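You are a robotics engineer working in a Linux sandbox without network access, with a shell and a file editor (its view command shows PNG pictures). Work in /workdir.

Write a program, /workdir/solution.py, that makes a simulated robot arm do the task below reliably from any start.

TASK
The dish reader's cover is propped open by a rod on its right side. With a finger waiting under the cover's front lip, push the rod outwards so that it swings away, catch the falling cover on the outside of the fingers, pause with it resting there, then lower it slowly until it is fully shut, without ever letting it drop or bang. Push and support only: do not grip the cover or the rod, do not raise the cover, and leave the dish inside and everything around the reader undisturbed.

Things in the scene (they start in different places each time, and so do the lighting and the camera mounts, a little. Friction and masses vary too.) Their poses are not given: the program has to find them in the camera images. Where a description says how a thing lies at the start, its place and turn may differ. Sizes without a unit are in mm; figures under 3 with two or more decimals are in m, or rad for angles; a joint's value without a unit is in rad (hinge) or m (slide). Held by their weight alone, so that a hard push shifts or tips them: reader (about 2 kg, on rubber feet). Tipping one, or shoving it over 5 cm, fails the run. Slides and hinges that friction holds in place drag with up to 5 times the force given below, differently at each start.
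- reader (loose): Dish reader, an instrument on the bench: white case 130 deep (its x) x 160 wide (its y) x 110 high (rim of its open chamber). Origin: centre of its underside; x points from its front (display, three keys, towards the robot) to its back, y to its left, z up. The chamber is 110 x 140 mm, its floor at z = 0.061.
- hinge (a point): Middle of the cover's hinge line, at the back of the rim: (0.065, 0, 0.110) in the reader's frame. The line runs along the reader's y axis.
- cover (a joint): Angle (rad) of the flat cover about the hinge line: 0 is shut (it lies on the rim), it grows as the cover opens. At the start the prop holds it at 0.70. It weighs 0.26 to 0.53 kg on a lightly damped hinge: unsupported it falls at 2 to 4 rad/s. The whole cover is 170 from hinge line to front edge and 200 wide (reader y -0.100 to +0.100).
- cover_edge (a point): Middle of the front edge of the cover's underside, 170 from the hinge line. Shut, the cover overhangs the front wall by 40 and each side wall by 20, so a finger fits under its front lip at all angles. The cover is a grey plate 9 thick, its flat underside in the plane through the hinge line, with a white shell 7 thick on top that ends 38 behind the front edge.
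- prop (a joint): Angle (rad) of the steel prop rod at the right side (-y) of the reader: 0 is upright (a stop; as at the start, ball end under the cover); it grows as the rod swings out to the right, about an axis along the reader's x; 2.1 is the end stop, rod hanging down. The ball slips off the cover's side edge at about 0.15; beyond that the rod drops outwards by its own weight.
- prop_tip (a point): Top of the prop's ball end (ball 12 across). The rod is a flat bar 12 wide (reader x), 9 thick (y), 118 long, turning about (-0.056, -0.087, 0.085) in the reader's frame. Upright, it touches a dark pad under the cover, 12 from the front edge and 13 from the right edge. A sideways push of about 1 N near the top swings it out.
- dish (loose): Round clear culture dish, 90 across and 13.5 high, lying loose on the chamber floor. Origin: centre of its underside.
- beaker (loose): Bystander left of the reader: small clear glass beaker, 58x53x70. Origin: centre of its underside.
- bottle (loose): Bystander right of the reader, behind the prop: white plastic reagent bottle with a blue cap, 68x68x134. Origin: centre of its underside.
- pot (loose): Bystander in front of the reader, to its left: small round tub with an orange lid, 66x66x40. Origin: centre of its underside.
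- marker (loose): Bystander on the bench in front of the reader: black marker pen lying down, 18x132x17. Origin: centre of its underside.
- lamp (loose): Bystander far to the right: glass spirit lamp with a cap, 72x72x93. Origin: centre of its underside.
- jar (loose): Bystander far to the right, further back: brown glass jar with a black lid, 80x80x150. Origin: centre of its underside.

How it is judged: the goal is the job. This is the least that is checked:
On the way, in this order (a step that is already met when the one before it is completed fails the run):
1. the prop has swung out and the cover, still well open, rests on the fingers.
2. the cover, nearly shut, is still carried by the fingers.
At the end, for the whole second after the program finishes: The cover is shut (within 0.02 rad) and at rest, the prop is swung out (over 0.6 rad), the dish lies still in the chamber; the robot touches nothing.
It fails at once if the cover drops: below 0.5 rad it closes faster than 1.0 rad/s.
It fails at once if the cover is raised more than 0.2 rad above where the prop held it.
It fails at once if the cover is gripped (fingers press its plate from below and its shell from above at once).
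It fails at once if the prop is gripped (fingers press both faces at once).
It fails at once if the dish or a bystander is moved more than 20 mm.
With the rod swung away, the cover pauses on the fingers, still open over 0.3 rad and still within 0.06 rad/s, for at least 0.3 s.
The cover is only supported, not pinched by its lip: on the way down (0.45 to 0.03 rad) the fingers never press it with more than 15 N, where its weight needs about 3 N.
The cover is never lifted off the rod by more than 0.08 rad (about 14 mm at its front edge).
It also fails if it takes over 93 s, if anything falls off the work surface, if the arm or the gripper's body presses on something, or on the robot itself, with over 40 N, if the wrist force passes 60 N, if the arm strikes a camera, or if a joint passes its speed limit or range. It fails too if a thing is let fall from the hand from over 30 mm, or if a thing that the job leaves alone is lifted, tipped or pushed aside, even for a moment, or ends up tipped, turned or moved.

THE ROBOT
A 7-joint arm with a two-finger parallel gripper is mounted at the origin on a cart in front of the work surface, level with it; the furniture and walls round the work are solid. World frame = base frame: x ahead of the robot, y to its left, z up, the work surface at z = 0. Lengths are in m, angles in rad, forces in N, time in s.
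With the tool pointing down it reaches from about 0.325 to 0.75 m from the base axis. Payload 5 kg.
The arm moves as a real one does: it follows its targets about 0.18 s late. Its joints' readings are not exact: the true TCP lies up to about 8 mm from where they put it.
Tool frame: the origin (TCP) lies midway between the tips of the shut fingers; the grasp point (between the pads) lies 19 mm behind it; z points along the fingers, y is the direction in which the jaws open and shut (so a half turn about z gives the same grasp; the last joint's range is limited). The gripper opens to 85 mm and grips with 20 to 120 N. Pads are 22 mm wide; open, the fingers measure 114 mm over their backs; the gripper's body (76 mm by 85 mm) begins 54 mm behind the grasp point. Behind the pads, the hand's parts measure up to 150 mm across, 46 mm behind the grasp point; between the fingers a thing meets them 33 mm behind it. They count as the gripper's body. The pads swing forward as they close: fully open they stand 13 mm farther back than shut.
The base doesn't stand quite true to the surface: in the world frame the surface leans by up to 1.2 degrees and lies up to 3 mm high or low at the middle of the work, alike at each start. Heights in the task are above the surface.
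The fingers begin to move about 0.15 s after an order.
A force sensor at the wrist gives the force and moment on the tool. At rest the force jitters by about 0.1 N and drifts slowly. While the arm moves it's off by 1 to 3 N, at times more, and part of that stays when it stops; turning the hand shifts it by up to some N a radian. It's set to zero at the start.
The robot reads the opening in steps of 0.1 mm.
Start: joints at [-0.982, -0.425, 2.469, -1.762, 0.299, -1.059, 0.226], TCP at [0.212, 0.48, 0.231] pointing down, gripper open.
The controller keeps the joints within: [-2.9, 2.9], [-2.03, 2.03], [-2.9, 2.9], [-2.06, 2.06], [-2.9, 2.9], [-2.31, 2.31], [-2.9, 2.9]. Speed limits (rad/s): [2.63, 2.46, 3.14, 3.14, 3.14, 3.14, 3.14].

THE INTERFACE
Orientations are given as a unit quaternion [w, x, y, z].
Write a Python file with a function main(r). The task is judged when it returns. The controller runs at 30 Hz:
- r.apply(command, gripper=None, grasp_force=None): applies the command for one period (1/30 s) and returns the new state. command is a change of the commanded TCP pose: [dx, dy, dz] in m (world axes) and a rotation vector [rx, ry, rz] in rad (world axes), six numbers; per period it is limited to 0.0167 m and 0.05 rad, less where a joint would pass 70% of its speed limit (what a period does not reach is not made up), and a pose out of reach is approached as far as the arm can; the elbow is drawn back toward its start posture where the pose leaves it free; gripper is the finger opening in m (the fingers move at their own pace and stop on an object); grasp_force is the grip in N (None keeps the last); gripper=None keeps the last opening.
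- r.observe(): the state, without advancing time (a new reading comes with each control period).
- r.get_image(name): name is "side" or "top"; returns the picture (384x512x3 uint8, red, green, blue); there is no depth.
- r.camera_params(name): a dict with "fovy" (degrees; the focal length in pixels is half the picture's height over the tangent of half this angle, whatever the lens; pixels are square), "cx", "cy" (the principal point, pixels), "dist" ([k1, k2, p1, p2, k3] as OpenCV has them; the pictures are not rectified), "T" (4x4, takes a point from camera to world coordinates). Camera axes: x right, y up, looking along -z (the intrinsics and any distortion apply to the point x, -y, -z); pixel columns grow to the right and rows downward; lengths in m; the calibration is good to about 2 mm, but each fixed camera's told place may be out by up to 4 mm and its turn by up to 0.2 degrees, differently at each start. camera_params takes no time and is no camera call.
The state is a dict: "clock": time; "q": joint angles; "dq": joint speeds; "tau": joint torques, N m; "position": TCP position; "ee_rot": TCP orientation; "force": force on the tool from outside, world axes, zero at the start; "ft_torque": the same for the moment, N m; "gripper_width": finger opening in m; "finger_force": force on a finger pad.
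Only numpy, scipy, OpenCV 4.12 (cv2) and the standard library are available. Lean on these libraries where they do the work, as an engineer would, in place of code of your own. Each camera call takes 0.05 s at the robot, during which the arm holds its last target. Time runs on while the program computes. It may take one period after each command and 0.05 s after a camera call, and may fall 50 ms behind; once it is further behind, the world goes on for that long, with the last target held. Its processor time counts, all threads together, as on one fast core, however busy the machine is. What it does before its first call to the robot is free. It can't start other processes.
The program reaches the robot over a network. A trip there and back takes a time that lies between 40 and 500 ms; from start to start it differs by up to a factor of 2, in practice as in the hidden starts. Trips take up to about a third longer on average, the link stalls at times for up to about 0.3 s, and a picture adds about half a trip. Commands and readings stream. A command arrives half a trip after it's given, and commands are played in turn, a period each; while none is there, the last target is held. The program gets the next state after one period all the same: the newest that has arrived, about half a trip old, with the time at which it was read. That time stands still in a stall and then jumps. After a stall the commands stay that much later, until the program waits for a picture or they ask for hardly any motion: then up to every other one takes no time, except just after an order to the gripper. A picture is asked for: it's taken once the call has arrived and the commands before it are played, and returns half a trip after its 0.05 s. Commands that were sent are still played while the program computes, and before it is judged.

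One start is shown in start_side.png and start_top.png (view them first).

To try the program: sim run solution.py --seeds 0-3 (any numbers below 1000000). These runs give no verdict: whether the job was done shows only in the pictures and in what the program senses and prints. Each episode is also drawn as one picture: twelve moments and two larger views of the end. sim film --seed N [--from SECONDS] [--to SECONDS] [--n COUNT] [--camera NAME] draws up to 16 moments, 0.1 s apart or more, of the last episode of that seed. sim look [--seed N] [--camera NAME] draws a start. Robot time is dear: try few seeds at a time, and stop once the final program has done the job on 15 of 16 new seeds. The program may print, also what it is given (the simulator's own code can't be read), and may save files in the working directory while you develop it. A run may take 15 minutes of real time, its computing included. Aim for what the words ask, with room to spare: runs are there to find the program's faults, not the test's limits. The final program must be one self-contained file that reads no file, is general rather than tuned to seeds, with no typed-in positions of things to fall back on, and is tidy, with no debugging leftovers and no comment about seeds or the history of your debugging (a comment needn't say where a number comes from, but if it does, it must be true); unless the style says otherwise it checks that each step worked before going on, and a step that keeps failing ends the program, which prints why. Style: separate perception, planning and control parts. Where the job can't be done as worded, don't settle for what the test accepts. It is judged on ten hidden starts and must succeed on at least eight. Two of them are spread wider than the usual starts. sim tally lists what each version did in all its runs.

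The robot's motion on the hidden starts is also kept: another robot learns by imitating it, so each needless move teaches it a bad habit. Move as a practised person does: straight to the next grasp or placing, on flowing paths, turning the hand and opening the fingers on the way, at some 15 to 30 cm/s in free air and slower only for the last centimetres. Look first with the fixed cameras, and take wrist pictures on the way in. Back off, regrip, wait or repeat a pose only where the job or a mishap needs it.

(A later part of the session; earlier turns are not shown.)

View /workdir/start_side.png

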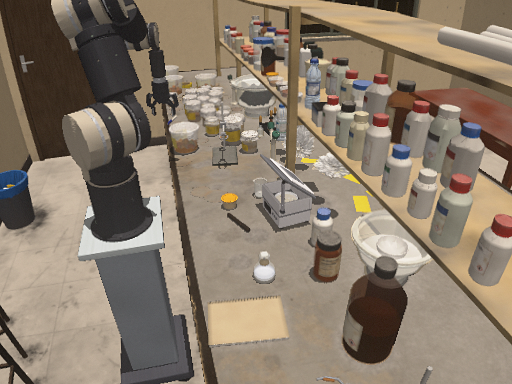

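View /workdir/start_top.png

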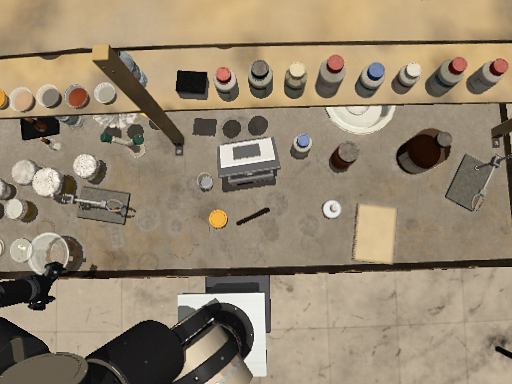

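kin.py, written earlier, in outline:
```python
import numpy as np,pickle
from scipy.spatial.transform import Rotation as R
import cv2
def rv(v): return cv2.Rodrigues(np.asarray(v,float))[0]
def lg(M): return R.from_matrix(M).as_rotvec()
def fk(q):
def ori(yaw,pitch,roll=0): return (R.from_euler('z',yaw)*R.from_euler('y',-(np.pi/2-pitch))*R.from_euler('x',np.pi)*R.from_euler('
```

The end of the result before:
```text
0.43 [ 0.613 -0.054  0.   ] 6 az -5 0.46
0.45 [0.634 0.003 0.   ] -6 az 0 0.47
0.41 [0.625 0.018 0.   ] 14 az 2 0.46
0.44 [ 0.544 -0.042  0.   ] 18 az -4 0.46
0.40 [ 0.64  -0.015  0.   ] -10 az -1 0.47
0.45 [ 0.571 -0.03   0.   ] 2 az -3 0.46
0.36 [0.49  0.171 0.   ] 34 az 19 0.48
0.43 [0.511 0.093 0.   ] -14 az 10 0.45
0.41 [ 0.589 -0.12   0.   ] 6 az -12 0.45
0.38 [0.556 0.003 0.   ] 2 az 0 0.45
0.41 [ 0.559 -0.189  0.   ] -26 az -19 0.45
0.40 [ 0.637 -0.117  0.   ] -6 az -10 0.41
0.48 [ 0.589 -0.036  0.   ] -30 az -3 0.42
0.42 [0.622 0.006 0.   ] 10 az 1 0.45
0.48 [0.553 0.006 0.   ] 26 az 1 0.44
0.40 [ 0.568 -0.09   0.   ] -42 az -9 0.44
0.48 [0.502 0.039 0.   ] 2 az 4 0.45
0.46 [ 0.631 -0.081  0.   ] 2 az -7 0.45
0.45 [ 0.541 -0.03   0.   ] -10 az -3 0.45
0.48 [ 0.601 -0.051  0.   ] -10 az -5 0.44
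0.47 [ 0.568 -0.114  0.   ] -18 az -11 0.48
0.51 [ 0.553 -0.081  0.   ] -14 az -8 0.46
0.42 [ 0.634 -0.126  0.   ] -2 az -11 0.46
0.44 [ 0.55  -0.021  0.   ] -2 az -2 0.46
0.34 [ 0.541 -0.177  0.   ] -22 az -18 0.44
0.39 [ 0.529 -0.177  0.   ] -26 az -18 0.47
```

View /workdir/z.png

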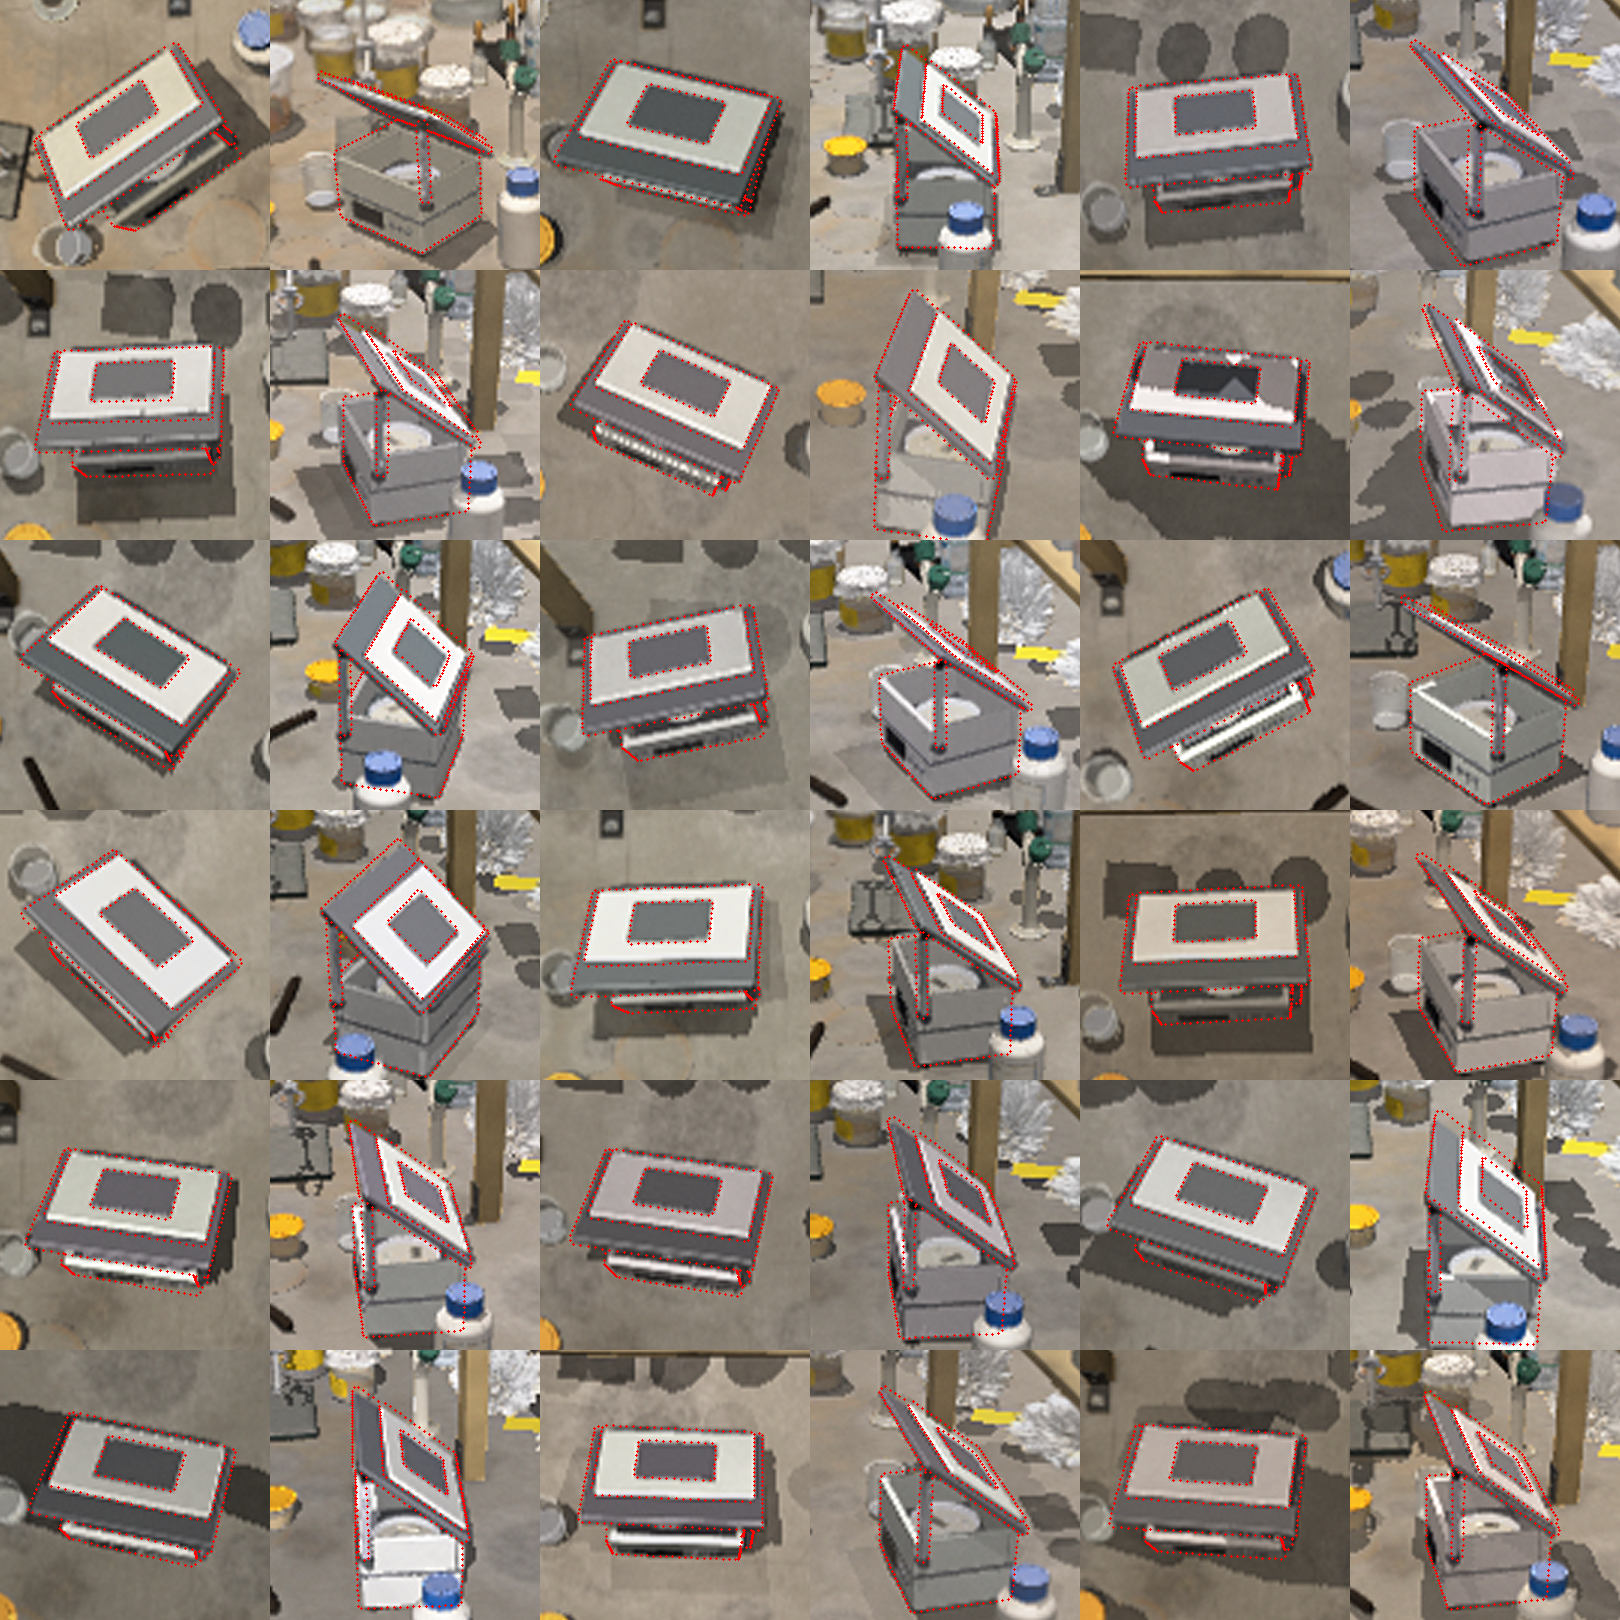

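```bash
cd /workdir; cat > bsim.py <<'E'
from kin import *
def Rz(a): c,s=np.cos(a),np.sin(a);M=np.zeros(np.shape(a)+(3,3));M[...,0,0]=M[...,1,1]=c;M[...,0,1]=-s;M[...,1,0]=s;M[...,2,2]=1;return M
def Ry(a): c,s=np.cos(a),np.sin(a);M=np.zeros(np.shape(a)+(3,3));M[...,0,0]=M[...,2,2]=c;M[...,0,2]=s;M[...,2,0]=-s;M[...,1,1]=1;return M
def bori(y,p,r): return Rz(y)@Ry(p-np.pi/2)@np.diag([1,-1,-1.])@Rz(r)
def bfk(q):
    M=np.tile(np.eye(3),(len(q),1,1));p=np.zeros((len(q),3));P=[];A=[]
    for i in range(7):
        P.append(p);A.append(M@AX[i]);M=M@(Rz(q[:,i]) if i%2==0 else Ry(q[:,i]*AX[i,1]));p=p+M@OFF[i]
    P=np.stack(P,1);A=np.stack(A,1)
    return p,M*[-1,-1,1],np.concatenate([np.cross(A,p[:,None]-P),A],2).transpose(0,2,1),P
def bstep(q,p,M,k=0.,it=2):
    for _ in range(it):
        a,B,J,P=bfk(q);E=M@B.transpose(0,2,1);e=np.c_[p-a,.5*np.c_[E[:,2,1]-E[:,1,2],E[:,0,2]-E[:,2,0],E[:,1,0]-E[:,0,1]]]
        Ji=J.transpose(0,2,1)@np.linalg.inv(J@J.transpose(0,2,1)+1e-5*np.eye(6))
        d0=(Q0-q)*k/it
        q=q+d0+(Ji@(e-(J@d0[...,None])[...,0])[...,None])[...,0]
    return q,P
def sm(u): u=np.clip(u,0,1);return u*u*(3-2*u)
P0=np.array([.2115,.4802,.2312]);Y0=np.radians(66.23)
def run(az,r,psi,pit,roll,h,u0,ymid,k=0,rmid=.45,N=70,trace=False,u1=1.):
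    az,r,psi,pit,roll,h,u0,ymid,rmid,u1=np.broadcast_arrays(*[np.atleast_1d(np.array(x,float)) for x in(az,r,psi,pit,roll,h,u0,ymid,rmid,u1)])
    q=np.tile(Q0,(len(az),1));T=np.c_[r*np.cos(az),r*np.sin(az),0*r+.2];yaw=az+psi
    am=(Y0+az)/2;C=np.c_[rmid*np.cos(am),rmid*np.sin(am),h];C=2*C-(P0+T)/2
    Q=[]
    for u in np.linspace(0,1,N):
        v=sm(u/u1)[:,None];p=(1-v)**2*P0+2*v*(1-v)*C+v*v*T
        w=sm((u-u0)/(1-u0));s=sm(u)
        q,P=bstep(q,p,bori(yaw+0*s,np.pi/2+(pit-np.pi/2)*w,(yaw-Y0)*(1-s)+roll*s),k);Q.append(q)
    T2=T*np.c_[1-.04/r,1-.04/r,0*r+.45]
    for u in np.linspace(0,1,12):
        q,P=bstep(q,T+(T2-T)*u,bori(yaw,pit,roll),k*3);Q.append(q)
    return np.stack(Q,1),P
if __name__=='__main__':
  d=np.radians
  for k in(0,.01):
   for roll in(90,0,-90):
    for h in(.28,.33,.38):
      for u0 in(.2,.4):
        Q,P=run(d(-12),.52,d(45),d(15),d(roll),h,u0,0,k);Q=Q[0]
        print(k,roll,h,u0,Q[69].round(2),Q[-1].round(2),(LIM-abs(Q)).min(0).round(2),abs(np.diff(Q,axis=0)).max().round(2))
E
python3 bsim.py
```

```text
0 90 0.28 0.2 [-1.12  0.82  0.17 -1.99  1.43 -1.21 -1.2 ] [-1.2   1.13  0.15 -1.96  1.4  -1.18 -1.49] [ 1.7   0.9   0.43 -0.25  1.44  1.1   1.41] 0.15
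0 90 0.28 0.4 [-1.35  0.8   0.48 -2.07  1.35 -1.01 -1.17] [-1.41  1.12  0.42 -2.03  1.29 -0.95 -1.44] [ 1.49  0.91  0.43 -0.19  1.52  1.17  1.46] 0.12
0 90 0.33 0.2 [-1.09  0.83  0.12 -1.98  1.44 -1.24 -1.21] [-1.17  1.14  0.11 -1.95  1.42 -1.22 -1.49] [ 1.73  0.89  0.43 -0.16  1.44  1.07  1.41] 0.26
0 90 0.33 0.4 [-1.29  0.8   0.39 -2.05  1.37 -1.07 -1.18] [-1.35  1.12  0.35 -2.01  1.32 -1.01 -1.46] [ 1.55  0.91  0.43 -0.13  1.52  1.02  1.44] 0.12
0 90 0.38 0.2 [-1.08  0.83  0.11 -1.97  1.44 -1.25 -1.21] [-1.16  1.14  0.1  -1.94  1.42 -1.22 -1.49] [ 1.74  0.89  0.43 -0.09  1.45  1.04  1.41] 0.31
0 90 0.38 0.4 [-1.27  0.8   0.37 -2.04  1.37 -1.09 -1.19] [-1.33  1.12  0.32 -2.01  1.33 -1.03 -1.46] [ 1.57  0.91  0.43 -0.11  1.51  0.88  1.44] 0.2
0 0 0.28 0.2 [-2.2   2.22  2.23 -2.71 -1.1  -1.12 -0.12] [-2.53  2.41  1.66 -2.65 -1.29 -1.18 -0.51] [ 0.37 -0.38 -0.39 -0.95  1.61  1.12  1.85] 0.15
0 0 0.28 0.4 [-2.19  1.88  2.01 -2.7  -1.2  -0.73 -0.1 ] [-2.38  2.06  1.55 -2.64 -1.31 -0.76 -0.5 ] [ 0.52 -0.03 -0.02 -0.82  1.59  1.09  2.12] 0.07
0 0 0.33 0.2 [-2.19  2.3   2.29 -2.7  -1.08 -1.22 -0.13] [-2.57  2.5   1.68 -2.65 -1.29 -1.29 -0.51] [ 0.33 -0.47 -0.38 -0.88  1.61  0.98  1.93] 0.11
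0 0 0.33 0.4 [-2.2   2.03  2.1  -2.71 -1.15 -0.91 -0.11] [-2.45  2.2   1.61 -2.65 -1.3  -0.95 -0.5 ] [ 0.45 -0.17 -0.07 -0.79  1.6   0.9   2.17] 0.07
0 0 0.38 0.2 [-2.17  2.41  2.39 -2.7  -1.04 -1.35 -0.13] [-2.64  2.64  1.68 -2.65 -1.29 -1.45 -0.52] [ 0.26 -0.62 -0.37 -0.82  1.61  0.83  1.98] 0.1
0 0 0.38 0.4 [-2.2   2.16  2.19 -2.71 -1.12 -1.06 -0.12] [-2.51  2.35  1.65 -2.65 -1.29 -1.11 -0.5 ] [ 0.39 -0.32 -0.11 -0.77  1.61  0.74  2.19] 0.07
0 -90 0.28 0.2 [-2.2   2.21  2.23 -2.71 -1.1  -1.12 -1.69] [-2.53  2.4   1.66 -2.65 -1.29 -1.18 -2.08] [ 0.37 -0.37 -0.4  -0.95  1.61  1.13  0.82] 0.1
0 -90 0.28 0.4 [-2.2   1.91  2.02 -2.7  -1.19 -0.77 -1.67] [-2.4   2.08  1.56 -2.64 -1.3  -0.8  -2.07] [ 0.5  -0.05 -0.02 -0.82  1.6   1.11  0.83] 0.09
0 -90 0.33 0.2 [-2.18  2.36  2.34 -2.7  -1.06 -1.29 -1.7 ] [-2.61  2.57  1.68 -2.65 -1.29 -1.37 -2.09] [ 0.29 -0.54 -0.4  -0.87  1.61  0.92  0.81] 0.09
0 -90 0.33 0.4 [-2.2   2.12  2.16 -2.71 -1.13 -1.01 -1.69] [-2.49  2.3   1.64 -2.65 -1.29 -1.06 -2.07] [ 0.41 -0.27 -0.08 -0.79  1.61  0.91  0.83] 0.09
0 -90 0.38 0.2 [-2.13  2.52  2.51 -2.69 -1.   -1.5  -1.7 ] [-2.75  2.81  1.64 -2.65 -1.32 -1.63 -2.11] [ 0.15 -0.84 -0.41 -0.8   1.58  0.58  0.79] 0.13
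0 -90 0.38 0.4 [-2.19  2.31  2.3  -2.7  -1.07 -1.23 -1.7 ] [-2.58  2.51  1.68 -2.65 -1.29 -1.31 -2.08] [ 0.32 -0.48 -0.14 -0.76  1.61  0.74  0.82] 0.09
0.01 90 0.28 0.2 [-1.35  0.8   0.48 -2.07  1.35 -1.01 -1.17] [-1.61  1.15  0.68 -2.11  1.16 -0.73 -1.34] [ 1.29  0.88  0.43 -0.26  1.45  1.22  1.56] 0.15
0.01 90 0.28 0.4 [-1.49  0.81  0.68 -2.13  1.3  -0.88 -1.14] [-1.69  1.18  0.8  -2.15  1.08 -0.62 -1.27] [ 1.21  0.85  0.43 -0.21  1.53  1.17  1.63] 0.12
0.01 90 0.33 0.2 [-1.32  0.8   0.45 -2.06  1.35 -1.03 -1.18] [-1.59  1.14  0.66 -2.1   1.17 -0.74 -1.35] [ 1.31  0.89  0.43 -0.18  1.47  1.13  1.55] 0.25
0.01 90 0.33 0.4 [-1.45  0.8   0.62 -2.11  1.31 -0.92 -1.15] [-1.67  1.17  0.77 -2.14  1.1  -0.65 -1.29] [ 1.23  0.86  0.43 -0.17  1.53  1.02  1.61] 0.11
0.01 90 0.38 0.2 [-1.31  0.8   0.43 -2.06  1.36 -1.05 -1.18] [-1.58  1.14  0.65 -2.1   1.18 -0.75 -1.36] [ 1.32  0.89  0.43 -0.14  1.48  1.04  1.54] 0.32
0.01 90 0.38 0.4 [-1.43  0.8   0.6  -2.1   1.32 -0.94 -1.16] [-1.66  1.16  0.75 -2.13  1.12 -0.67 -1.3 ] [ 1.24  0.87  0.43 -0.14  1.54  0.88  1.6 ] 0.2
0.01 0 0.28 0.2 [-2.21  2.08  2.14 -2.71 -1.14 -0.97 -0.11] [-2.37  2.02  1.54 -2.64 -1.31 -0.72 -0.5 ] [ 0.53 -0.06 -0.37 -0.95  1.59  1.15  1.85] 0.14
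0.01 0 0.28 0.4 [-2.19  1.81  1.96 -2.7  -1.22 -0.64 -0.09] [-2.28  1.84  1.45 -2.63 -1.32 -0.49 -0.5 ] [ 0.62  0.19 -0.02 -0.82  1.58  1.09  2.11] 0.08
0.01 0 0.33 0.2 [-2.21  2.12  2.16 -2.71 -1.13 -1.   -0.12] [-2.38  2.04  1.55 -2.64 -1.31 -0.74 -0.5 ] [ 0.52 -0.09 -0.35 -0.88  1.59  1.    1.95] 0.11
0.01 0 0.33 0.4 [-2.2   1.9   2.01 -2.7  -1.2  -0.74 -0.1 ] [-2.31  1.89  1.48 -2.63 -1.32 -0.56 -0.5 ] [ 0.59  0.13 -0.06 -0.8   1.58  0.91  2.18] 0.07
0.01 0 0.38 0.2 [-2.2   2.17  2.2  -2.71 -1.11 -1.07 -0.12] [-2.39  2.08  1.56 -2.64 -1.3  -0.79 -0.5 ] [ 0.51 -0.15 -0.35 -0.83  1.6   0.86  2.01] 0.09
0.01 0 0.38 0.4 [-2.2   1.98  2.07 -2.7  -1.17 -0.84 -0.11] [-2.33  1.94  1.5  -2.64 -1.31 -0.63 -0.5 ] [ 0.57  0.05 -0.1  -0.78  1.59  0.76  2.22] 0.08
0.01 -90 0.28 0.2 [-2.2   2.06  2.12 -2.71 -1.15 -0.94 -1.68] [-2.36  1.99  1.53 -2.64 -1.31 -0.69 -2.07] [ 0.54 -0.04 -0.38 -0.95  1.59  1.16  0.83] 0.1
0.01 -90 0.28 0.4 [-2.19  1.83  1.97 -2.7  -1.22 -0.66 -1.67] [-2.28  1.84  1.45 -2.63 -1.32 -0.5  -2.07] [ 0.62  0.19 -0.02 -0.82  1.58  1.11  0.83] 0.09
0.01 -90 0.33 0.2 [-2.2   2.15  2.18 -2.71 -1.12 -1.04 -1.69] [-2.38  2.05  1.55 -2.64 -1.31 -0.76 -2.07] [ 0.52 -0.12 -0.38 -0.88  1.59  0.99  0.83] 0.09
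0.01 -90 0.33 0.4 [-2.2   1.97  2.06 -2.7  -1.17 -0.84 -1.68] [-2.33  1.93  1.5  -2.64 -1.31 -0.61 -2.07] [ 0.57  0.05 -0.07 -0.79  1.59  0.92  0.83] 0.09
0.01 -90 0.38 0.2 [-2.2   2.27  2.27 -2.7  -1.08 -1.19 -1.7 ] [-2.42  2.15  1.59 -2.65 -1.3  -0.88 -2.07] [ 0.48 -0.25 -0.38 -0.82  1.6   0.84  0.83] 0.09
0.01 -90 0.38 0.4 [-2.21  2.11  2.15 -2.71 -1.13 -1.   -1.69] [-2.37  2.03  1.54 -2.64 -1.31 -0.73 -2.07] [ 0.53 -0.08 -0.12 -0.77  1.59  0.75  0.83] 0.09
```

```bash
cd /workdir; cat > opt.py <<'E'
from bsim import *
from scipy.optimize import differential_evolution
import sys
d=np.radians
def bez(s,a,b,c,e): return (1-s)**3*a+3*s*(1-s)**2*b+3*s*s*(1-s)*c+s**3*e
def sim(X,az,r,psi,pit,k,N=50):
    # X: n x 11
    q=np.tile(Q0,(len(X),1));T=np.c_[r*np.cos(az),r*np.sin(az),0*r+.2];yaw=az+psi
    S=T-.045*np.c_[np.cos(yaw),np.sin(yaw),0*r]
    C1=P0+X[:,0:3]; C2=S+(Rz(az)@X[:,3:6,None])[...,0]
    Q=[];PP=[];W=[]
    for s in np.linspace(0,1,N):
        p=bez(s,P0,C1,C2,S);pt=bez(s,np.pi/2,np.pi/2+X[:,6],pit+X[:,7],pit)
        y=bez(s,yaw,yaw+X[:,8],yaw,yaw); sp=bez(s,0,X[:,9],X[:,10],1) # spin about the tool
        tot=(yaw-np.pi/2)-Y0 # heading change of tool x when pointing down
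        ro=y-(Y0+tot*sp)
        q,P=bstep(q,p,bori(y,pt,ro),k);Q.append(q);PP.append(p)
    T2=T*np.c_[1-.04/r,1-.04/r,0*r+.45]
    for A,B,n in((S,T,3),(T,T2,6)):
      for u in np.linspace(0,1,n+1)[1:]:
        q,P=bstep(q,A+(B-A)*u,bori(yaw,pit,0*r+np.pi/2),k*3);Q.append(q)
    return np.stack(Q,1),np.stack(PP,1),P
TG=np.array([(d(a),r,d(p),d(10),k) for a,r,p in((-28,.51,46),(10,.47,50),(-12,.6,36),(-12,.52,45)) for k in(0,)])
def cost(X,v=False):
    X=X.T.reshape(-1,11);n=len(X);m=len(TG);G=np.tile(TG,(n,1))
    Q,p,P=sim(np.repeat(X,m,0),*G[:,:4].T,0.)
    mg=(LIM-abs(Q));c=30*np.maximum(0,.06-mg[:,:50].min(1)).sum(1)+10*np.maximum(0,.15-mg[:,50:].min(1)).sum(1)
    dq=np.diff(Q[:,:50],axis=1);c+=.15*abs(dq).max((1,2))*49+.02*(dq**2).sum((1,2))*49
    Lp=np.linalg.norm(np.diff(p,axis=1),axis=2).sum(1);c+=4*Lp/np.linalg.norm(p[:,-1]-p[:,0],axis=1)
    rr=np.hypot(p[...,0],p[...,1]);c+=30*np.maximum(0,p[:,:,0]-.56).max(1)
    # keep above clutter while x>.28 and y>0.1, and above the reader when beyond the stand-off radius
    c+=30*np.maximum(0,np.minimum(np.minimum(p[...,0]-.26,p[...,1]-.2),.30-p[...,2])).max(1)
    c+=30*np.maximum(0,np.minimum(np.minimum(rr-(G[:,1:2]-.06),.29-p[...,2]),np.minimum(p[...,0]-.3,(np.arctan2(p[...,1],p[...,0])-G[:,0:1])*.5))).max(1)
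    if v:
        for i in range(m): print(np.degrees(G[i,[0,2]]),G[i,1],Q[i,49],Q[i,-1],mg[i].min(0),abs(dq[i]).max()*49,Lp[i]/np.linalg.norm(p[i,-1]-p[i,0]))
        print(np.c_[p[3],Q[3,:50]][::3])
    return c.reshape(n,m).mean(1)
if __name__=='__main__':
    b=[(-.1,.35),(-.4,.1),(0,.3),(-.25,.15),(-.15,.3),(0,.3),(-.8,.8),(0,2.),(-2,2),(-.5,1.5),(-.5,1.5)]
    res=differential_evolution(cost,b,vectorized=True,updating='deferred',popsize=12,maxiter=120,polish=False,seed=int(sys.argv[1]),tol=1e-4)
    print(res.fun,list(res.x.round(2)));cost(res.x,True)
E
for i in 1 2 3; do OMP_NUM_THREADS=1 python3 opt.py $i > o$i.txt & done; time wait; cat o?.txt
```

```text
6.969688533216469 [np.float64(-0.03), np.float64(-0.08), np.float64(0.17), np.float64(-0.04), np.float64(0.0), np.float64(0.3), np.float64(0.25), np.float64(0.76), np.float64(1.01), np.float64(1.16), np.float64(-0.43)]
[-28.  46.] 0.51 [-1.212  1.041 -0.288 -1.839  1.492 -1.668 -1.316] [-1.226  1.315 -0.215 -1.811  1.548 -1.604 -1.554] [1.674 0.715 0.431 0.06  1.327 0.642 1.079] 6.837026348830426 1.184274505170511
[10. 50.] 0.47 [-0.88   0.919  0.105 -1.935  1.215 -1.41  -1.265] [-0.886  1.218  0.128 -1.906  1.239 -1.289 -1.512] [1.918 0.812 0.431 0.061 1.598 0.9   1.388] 6.355373026276496 1.3560382276358514
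[-12.  36.] 0.6 [-1.071  0.923  0.085 -1.968  1.639 -1.303 -1.32 ] [-1.065  1.231  0.109 -1.898  1.694 -1.292 -1.569] [1.829 0.799 0.431 0.058 1.179 0.965 1.285] 6.025207143112083 1.2090314071111965
[-12.  45.] 0.52 [-1.071  0.962 -0.072 -1.896  1.426 -1.493 -1.294] [-1.079  1.252 -0.024 -1.859  1.475 -1.422 -1.543] [1.821 0.778 0.431 0.112 1.389 0.817 1.266] 6.01625496652195 1.2274870196025522
[[ 0.211  0.48   0.231 -0.982 -0.424  2.469 -1.763  0.299 -1.058  0.226]
 [ 0.209  0.461  0.261 -0.894 -0.405  2.309 -1.743  0.346 -1.167  0.545]
 [ 0.212  0.433  0.289 -0.762 -0.349  2.123 -1.771  0.335 -1.24   0.779]
 [ 0.22   0.397  0.315 -0.541 -0.282  1.822 -1.824  0.296 -1.287  0.893]
 [ 0.232  0.356  0.338 -0.387 -0.325  1.487 -1.855  0.334 -1.326  0.804]
 [ 0.248  0.31   0.357 -0.324 -0.377  1.223 -1.885  0.371 -1.35   0.635]
 [ 0.267  0.26   0.373 -0.295 -0.406  0.987 -1.913  0.387 -1.356  0.419]
 [ 0.288  0.209  0.384 -0.287 -0.409  0.763 -1.931  0.394 -1.346  0.167]
 [ 0.311  0.156  0.39  -0.295 -0.384  0.547 -1.935  0.406 -1.32  -0.111]
 [ 0.335  0.105  0.392 -0.316 -0.331  0.338 -1.927  0.443 -1.283 -0.404]
 [ 0.359  0.055  0.388 -0.353 -0.247  0.141 -1.911  0.521 -1.243 -0.706]
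 [ 0.382  0.008  0.377 -0.418 -0.13  -0.032 -1.894  0.657 -1.219 -1.011]
 [ 0.405 -0.034  0.36  -0.528  0.017 -0.155 -1.889  0.841 -1.229 -1.296]
 [ 0.425 -0.07   0.336 -0.674  0.189 -0.209 -1.906  1.034 -1.272 -1.513]
 [ 0.443 -0.099  0.305 -0.822  0.386 -0.204 -1.934  1.205 -1.333 -1.625]
 [ 0.458 -0.12   0.266 -0.949  0.614 -0.162 -1.948  1.336 -1.402 -1.602]
 [ 0.468 -0.131  0.218 -1.046  0.871 -0.097 -1.92   1.414 -1.471 -1.407]]
6.967750036558829 [np.float64(-0.03), np.float64(-0.07), np.float64(0.17), np.float64(-0.03), np.float64(-0.0), np.float64(0.3), np.float64(0.24), np.float64(0.78), np.float64(1.03), np.float64(1.1), np.float64(-0.39)]
[-28.  46.] 0.51 [-1.222  1.035 -0.273 -1.843  1.485 -1.656 -1.315] [-1.236  1.31  -0.201 -1.814  1.54  -1.591 -1.554] [1.664 0.72  0.431 0.06  1.334 0.654 1.114] 6.516843555381959 1.185002524297262
[10. 50.] 0.47 [-0.894  0.915  0.124 -1.94   1.208 -1.397 -1.26 ] [-0.899  1.216  0.145 -1.911  1.23  -1.274 -1.507] [1.918 0.814 0.431 0.06  1.604 0.913 1.393] 6.425120965510449 1.355557387523791
[-12.  36.] 0.6 [-1.083  0.92   0.1   -1.972  1.635 -1.292 -1.322] [-1.075  1.229  0.122 -1.901  1.688 -1.28  -1.571] [1.817 0.801 0.431 0.058 1.183 0.97  1.313] 5.743105523034497 1.2092324125549772
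[-12.  45.] 0.52 [-1.083  0.957 -0.056 -1.901  1.42  -1.48  -1.293] [-1.091  1.249 -0.01  -1.863  1.467 -1.409 -1.542] [1.809 0.781 0.431 0.112 1.396 0.83  1.297] 6.240452255863291 1.2278939982250765
[[ 0.211  0.48   0.231 -0.982 -0.424  2.469 -1.763  0.299 -1.058  0.226]
 [ 0.209  0.462  0.261 -0.899 -0.405  2.316 -1.74   0.343 -1.166  0.531]
 [ 0.213  0.435  0.289 -0.772 -0.348  2.138 -1.765  0.33  -1.238  0.757]
 [ 0.221  0.4    0.315 -0.547 -0.272  1.842 -1.821  0.283 -1.284  0.873]
 [ 0.234  0.359  0.337 -0.385 -0.313  1.496 -1.852  0.322 -1.321  0.781]
 [ 0.25   0.312  0.357 -0.322 -0.368  1.231 -1.882  0.363 -1.344  0.61 ]
 [ 0.269  0.262  0.372 -0.295 -0.399  0.994 -1.91   0.383 -1.351  0.396]
 [ 0.291  0.21   0.383 -0.291 -0.402  0.771 -1.928  0.392 -1.342  0.148]
 [ 0.314  0.157  0.389 -0.303 -0.377  0.556 -1.933  0.407 -1.318 -0.123]
 [ 0.338  0.105  0.39  -0.328 -0.324  0.35  -1.925  0.444 -1.282 -0.409]
 [ 0.362  0.054  0.386 -0.37  -0.24   0.157 -1.908  0.522 -1.244 -0.703]
 [ 0.385  0.007  0.376 -0.438 -0.124 -0.011 -1.891  0.655 -1.22  -0.997]
 [ 0.407 -0.036  0.359 -0.548  0.02  -0.131 -1.887  0.835 -1.227 -1.271]
 [ 0.427 -0.072  0.335 -0.692  0.189 -0.184 -1.903  1.025 -1.266 -1.481]
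 [ 0.444 -0.102  0.304 -0.836  0.382 -0.182 -1.931  1.196 -1.322 -1.593]
 [ 0.459 -0.122  0.265 -0.961  0.608 -0.143 -1.948  1.328 -1.389 -1.578]
 [ 0.469 -0.132  0.218 -1.058  0.866 -0.08  -1.923  1.407 -1.458 -1.398]]
6.967618755902023 [np.float64(-0.03), np.float64(-0.09), np.float64(0.17), np.float64(-0.03), np.float64(-0.01), np.float64(0.3), np.float64(0.26), np.float64(0.74), np.float64(1.08), np.float64(1.11), np.float64(-0.39)]
[-28.  46.] 0.51 [-1.222  1.035 -0.273 -1.842  1.485 -1.656 -1.315] [-1.236  1.31  -0.201 -1.814  1.54  -1.591 -1.554] [1.664 0.72  0.431 0.06  1.334 0.654 1.104] 6.538731093803689 1.1851358459873154
[10. 50.] 0.47 [-0.893  0.915  0.123 -1.94   1.208 -1.398 -1.261] [-0.898  1.216  0.144 -1.91   1.23  -1.275 -1.507] [1.918 0.814 0.431 0.064 1.604 0.912 1.393] 6.753711367314784 1.3569271980733175
[-12.  36.] 0.6 [-1.08   0.921  0.097 -1.971  1.636 -1.294 -1.322] [-1.073  1.23   0.12  -1.901  1.689 -1.283 -1.57 ] [1.82  0.8   0.431 0.06  1.182 0.968 1.303] 5.7728964541092145 1.210108854392624
[-12.  45.] 0.52 [-1.082  0.957 -0.057 -1.901  1.42  -1.481 -1.293] [-1.09   1.249 -0.011 -1.863  1.468 -1.41  -1.542] [1.81  0.781 0.431 0.115 1.395 0.829 1.287] 6.255745334991856 1.2285197865264426
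[[ 0.211  0.48   0.231 -0.982 -0.424  2.469 -1.763  0.299 -1.058  0.226]
 [ 0.209  0.46   0.261 -0.896 -0.402  2.313 -1.745  0.343 -1.167  0.534]
 [ 0.212  0.43   0.289 -0.762 -0.34   2.129 -1.776  0.327 -1.239  0.763]
 [ 0.22   0.394  0.314 -0.526 -0.268  1.813 -1.833  0.282 -1.286  0.872]
 [ 0.233  0.352  0.337 -0.376 -0.319  1.471 -1.862  0.328 -1.324  0.771]
 [ 0.249  0.305  0.356 -0.318 -0.374  1.207 -1.892  0.368 -1.347  0.598]
 [ 0.269  0.255  0.371 -0.295 -0.402  0.971 -1.918  0.386 -1.355  0.381]
 [ 0.29   0.203  0.383 -0.293 -0.402  0.746 -1.932  0.395 -1.347  0.13 ]
 [ 0.313  0.15   0.389 -0.307 -0.372  0.531 -1.932  0.411 -1.325 -0.145]
 [ 0.337  0.098  0.391 -0.335 -0.313  0.325 -1.919  0.452 -1.292 -0.435]
 [ 0.361  0.049  0.386 -0.381 -0.225  0.134 -1.898  0.536 -1.258 -0.733]
 [ 0.385  0.002  0.376 -0.455 -0.106 -0.029 -1.88   0.673 -1.24  -1.028]
 [ 0.407 -0.039  0.359 -0.568  0.038 -0.139 -1.878  0.851 -1.25  -1.297]
 [ 0.427 -0.075  0.336 -0.709  0.204 -0.185 -1.897  1.036 -1.285 -1.499]
 [ 0.445 -0.103  0.304 -0.848  0.394 -0.18  -1.927  1.201 -1.336 -1.604]
 [ 0.459 -0.123  0.265 -0.967  0.616 -0.141 -1.945  1.33  -1.397 -1.584]
 [ 0.469 -0.132  0.218 -1.058  0.868 -0.08  -1.922  1.408 -1.461 -1.4  ]]

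real	0m18.548s
user	0m54.006s
sys	0m0.885s
```

```bash
cd /workdir; cat > ex2.py <<'E'
import numpy as np, pickle, time
from scipy.spatial.transform import Rotation as R
def bez(s,a,b,c,e): return (1-s)**3*a+3*s*(1-s)**2*b+3*s*s*(1-s)*c+s**3*e
def ori(yaw,pitch,roll): return R.from_euler('z',yaw)*R.from_euler('y',-(np.pi/2-pitch))*R.from_euler('x',np.pi)*R.from_euler('z',roll)
def main(r):
    s=r.observe(); L=[]; I=[]; C=[]
    p=s['position'].copy(); Q=R.from_quat(s['ee_rot'],scalar_first=True)
    def to(p1,Q1):
        nonlocal p,Q
        L.append(r.apply(np.r_[p1-p,(Q1*Q.inv()).as_rotvec()],gripper=0));p=p1;Q=Q1;C.append((p,Q.as_matrix()))
    def snap():
        for k in range(10): to(p,Q)
        I.append(({n:(r.get_image(n),r.camera_params(n)) for n in('side','top')},r.observe()))
        s=r.observe(); print(s['position'].round(4),p,s['q'].round(2),s['force'].round(2),(R.from_quat(s['ee_rot'],scalar_first=True)*Q.inv()).magnitude())
    P0=p.copy();Y0=np.radians(66.23);az=np.radians(-13);yaw=az+np.radians(42);pit=np.radians(10)
    S=np.array([.52*np.cos(az)-.045*np.cos(yaw),.52*np.sin(az)-.045*np.sin(yaw),.2])
    for u in np.linspace(0,1,160):
        u=u*u*(3-2*u);y=bez(u,yaw,yaw+1.03,yaw,yaw)
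        to(bez(u,P0,P0+[-.03,-.08,.17],S+[-.03,0,.3],S),ori(y,bez(u,np.pi/2,np.pi/2+.25,pit+.76,pit),y-(Y0+(yaw-np.pi/2-Y0)*bez(u,0,1.1,-.4,1))))
    snap()
    for u in np.linspace(0,1,90): to(S+u*u*(3-2*u)*np.array([-.01,0,-.1]),Q)
    snap()
    pickle.dump((L,I,C),open('data/ex2.pkl','wb'))
E
sim run ex2.py --seeds 0 --film; cat > f6.py <<'E'
from bsim import *
L,I,C=pickle.load(open('data/ex2.pkl','rb'))
K=np.array([0,.002,.005,.01,.02]);q=np.tile(Q0,(5,1))
for i,(p,M) in enumerate(C):
    q,_=bstep(q,p,M,K[:,None])
    if i in(169,len(C)-1):print(q)
for s in L[::10]:
    q=s['q'];a,B,J,_=fk(q);n=np.linalg.svd(J)[2][-1];n*=np.sign(n@(Q0-q));print(round(s['clock'],2),q,round(n@(Q0-q),3),round(n@s['dq'],3),round(np.linalg.norm(s['dq']),2),s['force'])
cv2.imwrite('z.png',np.vstack([np.hstack([cv2.resize(I[k][0][n][0][y:y+130,x:x+160,::-1],None,fx=5,fy=5,interpolation=cv2.INTER_CUBIC) for n,x,y in (('side',185,130),('top',200,130))]) for k in (0,1)]))
E
python3 f6.py
```

```text
seed 0: ran (13.32 s)
  peaks (forces smoothed over 0.04 s; joint_speed as a share of its limit): {'wrist_N': 0.38, 'joint_speed': 0.45}
  printed:
    [ 0.4674 -0.1386  0.2001] [ 0.46731455 -0.13879098  0.2       ] [-1.11  0.95 -0.06 -1.96  1.46 -1.47 -1.35] [ 0.85 -3.56  0.76] 0.0004120323693654594
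    [ 0.4574 -0.1386  0.1002] [ 0.45731455 -0.13879098  0.1       ] [-1.26  1.2   0.1  -1.9   1.4  -1.31 -1.51] [ 0.87 -3.67  0.73] 0.0004215107321919868
seed 0 drawn, picture: /workdir/pics/film_28_0.png
1 run
[[-1.103  0.957 -0.071 -1.959  1.468 -1.475 -1.348]
 [-1.255  0.911  0.131 -2.014  1.4   -1.325 -1.332]
 [-1.44   0.886  0.377 -2.082  1.33  -1.15  -1.302]
 [-1.654  0.9    0.671 -2.161  1.255 -0.941 -1.243]
 [-1.881  0.978  1.014 -2.25   1.139 -0.685 -1.109]]
[[-1.156  1.227 -0.035 -1.861  1.461 -1.434 -1.52 ]
 [-1.46   1.174  0.349 -1.97   1.276 -1.093 -1.459]
 [-1.74   1.214  0.71  -2.08   1.077 -0.776 -1.311]
 [-1.963  1.315  1.025 -2.195  0.783 -0.505 -1.01 ]
 [-2.1    1.414  1.234 -2.313  0.398 -0.34  -0.59 ]]
0.0 [-0.982 -0.425  2.47  -1.763  0.299 -1.059  0.226] 0.0 0.0 0.0 [0. 0. 0.]
0.14 [-0.982 -0.425  2.47  -1.763  0.299 -1.059  0.226] 0.0 0.0 0.0 [0.102 0.077 0.049]
0.45 [-0.982 -0.425  2.469 -1.763  0.299 -1.059  0.228] 0.001 -0.014 0.05 [0.104 0.054 0.236]
0.81 [-0.967 -0.422  2.437 -1.755  0.313 -1.083  0.3  ] 0.003 -0.012 0.43 [-0.966 -0.115 -0.417]
1.14 [-0.925 -0.408  2.36  -1.745  0.333 -1.14   0.468] 0.015 -0.042 0.73 [ 0.814  0.79  -0.004]
1.47 [-0.841 -0.366  2.237 -1.755  0.331 -1.206  0.684] 0.058 -0.074 0.96 [ 1.231 -0.442 -0.65 ]
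1.77 [-0.657 -0.277  2.006 -1.803  0.283 -1.262  0.866] 0.286 -0.012 1.56 [ 0.682  0.881 -0.826]
2.11 [-0.419 -0.301  1.569 -1.845  0.322 -1.318  0.812] 0.798 0.066 1.41 [ 1.387 -0.627  0.507]
2.48 [-0.36  -0.412  1.187 -1.889  0.4   -1.359  0.543] 0.839 0.228 1.38 [ 0.676 -1.26  -0.134]
2.8 [-0.366 -0.451  0.883 -1.928  0.427 -1.363  0.212] 0.88 0.047 1.44 [ 2.943 -1.026 -1.55 ]
3.14 [-0.371 -0.408  0.552 -1.944  0.436 -1.319 -0.191] 1.06 -0.012 1.61 [ 1.427 -0.532  1.138]
3.48 [-0.41  -0.301  0.238 -1.935  0.511 -1.247 -0.633] 1.313 -0.012 1.68 [1.415 0.71  0.341]
3.79 [-0.487 -0.149  0.001 -1.922  0.68  -1.198 -1.029] 1.711 -0.02 1.69 [ 1.216 -2.462  1.972]
4.12 [-0.641  0.062 -0.149 -1.931  0.94  -1.207 -1.391] 2.23 -0.028 1.5 [ 1.098 -3.735  0.974]
4.44 [-0.811  0.285 -0.185 -1.967  1.168 -1.267 -1.592] 2.471 -0.046 1.17 [ 0.907 -2.319  1.727]
4.82 [-0.963  0.558 -0.16  -1.998  1.351 -1.356 -1.631] 2.482 -0.034 0.9 [ 1.134 -3.305  0.93 ]
5.14 [-1.048  0.763 -0.113 -1.996  1.428 -1.416 -1.536] 2.401 -0.004 0.74 [-1.91  -4.507 -2.026]
6.98 [-1.112  0.953 -0.059 -1.963  1.464 -1.465 -1.348] 2.314 0.001 0.0 [ 0.856 -3.6    0.719]
7.31 [-1.112  0.953 -0.059 -1.963  1.464 -1.465 -1.348] 2.314 0.0 0.0 [ 0.97  -3.612  0.63 ]
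7.64 [-1.112  0.953 -0.059 -1.963  1.464 -1.465 -1.348] 2.314 -0.001 0.0 [ 0.93  -3.605  0.734]
7.98 [-1.114  0.963 -0.058 -1.961  1.464 -1.465 -1.356] 2.313 0.0 0.08 [ 0.26  -3.92   0.804]
8.31 [-1.118  0.988 -0.054 -1.955  1.464 -1.461 -1.375] 2.307 0.001 0.12 [ 0.74  -4.034  0.731]
8.64 [-1.125  1.025 -0.049 -1.945  1.464 -1.455 -1.402] 2.298 -0.001 0.16 [ 0.748 -5.035  0.421]
8.97 [-1.134  1.068 -0.044 -1.931  1.464 -1.448 -1.431] 2.288 0.001 0.17 [ 0.635 -4.517  1.571]
9.29 [-1.142  1.111 -0.038 -1.916  1.462 -1.442 -1.459] 2.279 0.004 0.17 [ 1.136 -3.854  0.338]
9.65 [-1.158  1.155 -0.023 -1.899  1.456 -1.426 -1.485] 2.251 0.095 0.18 [ 1.588 -4.398  0.955]
9.98 [-1.185  1.183  0.008 -1.89   1.441 -1.398 -1.501] 2.195 0.159 0.2 [-0.061 -3.13   0.305]
```

View /workdir/pics/film_28_0.png

View /workdir/z.png

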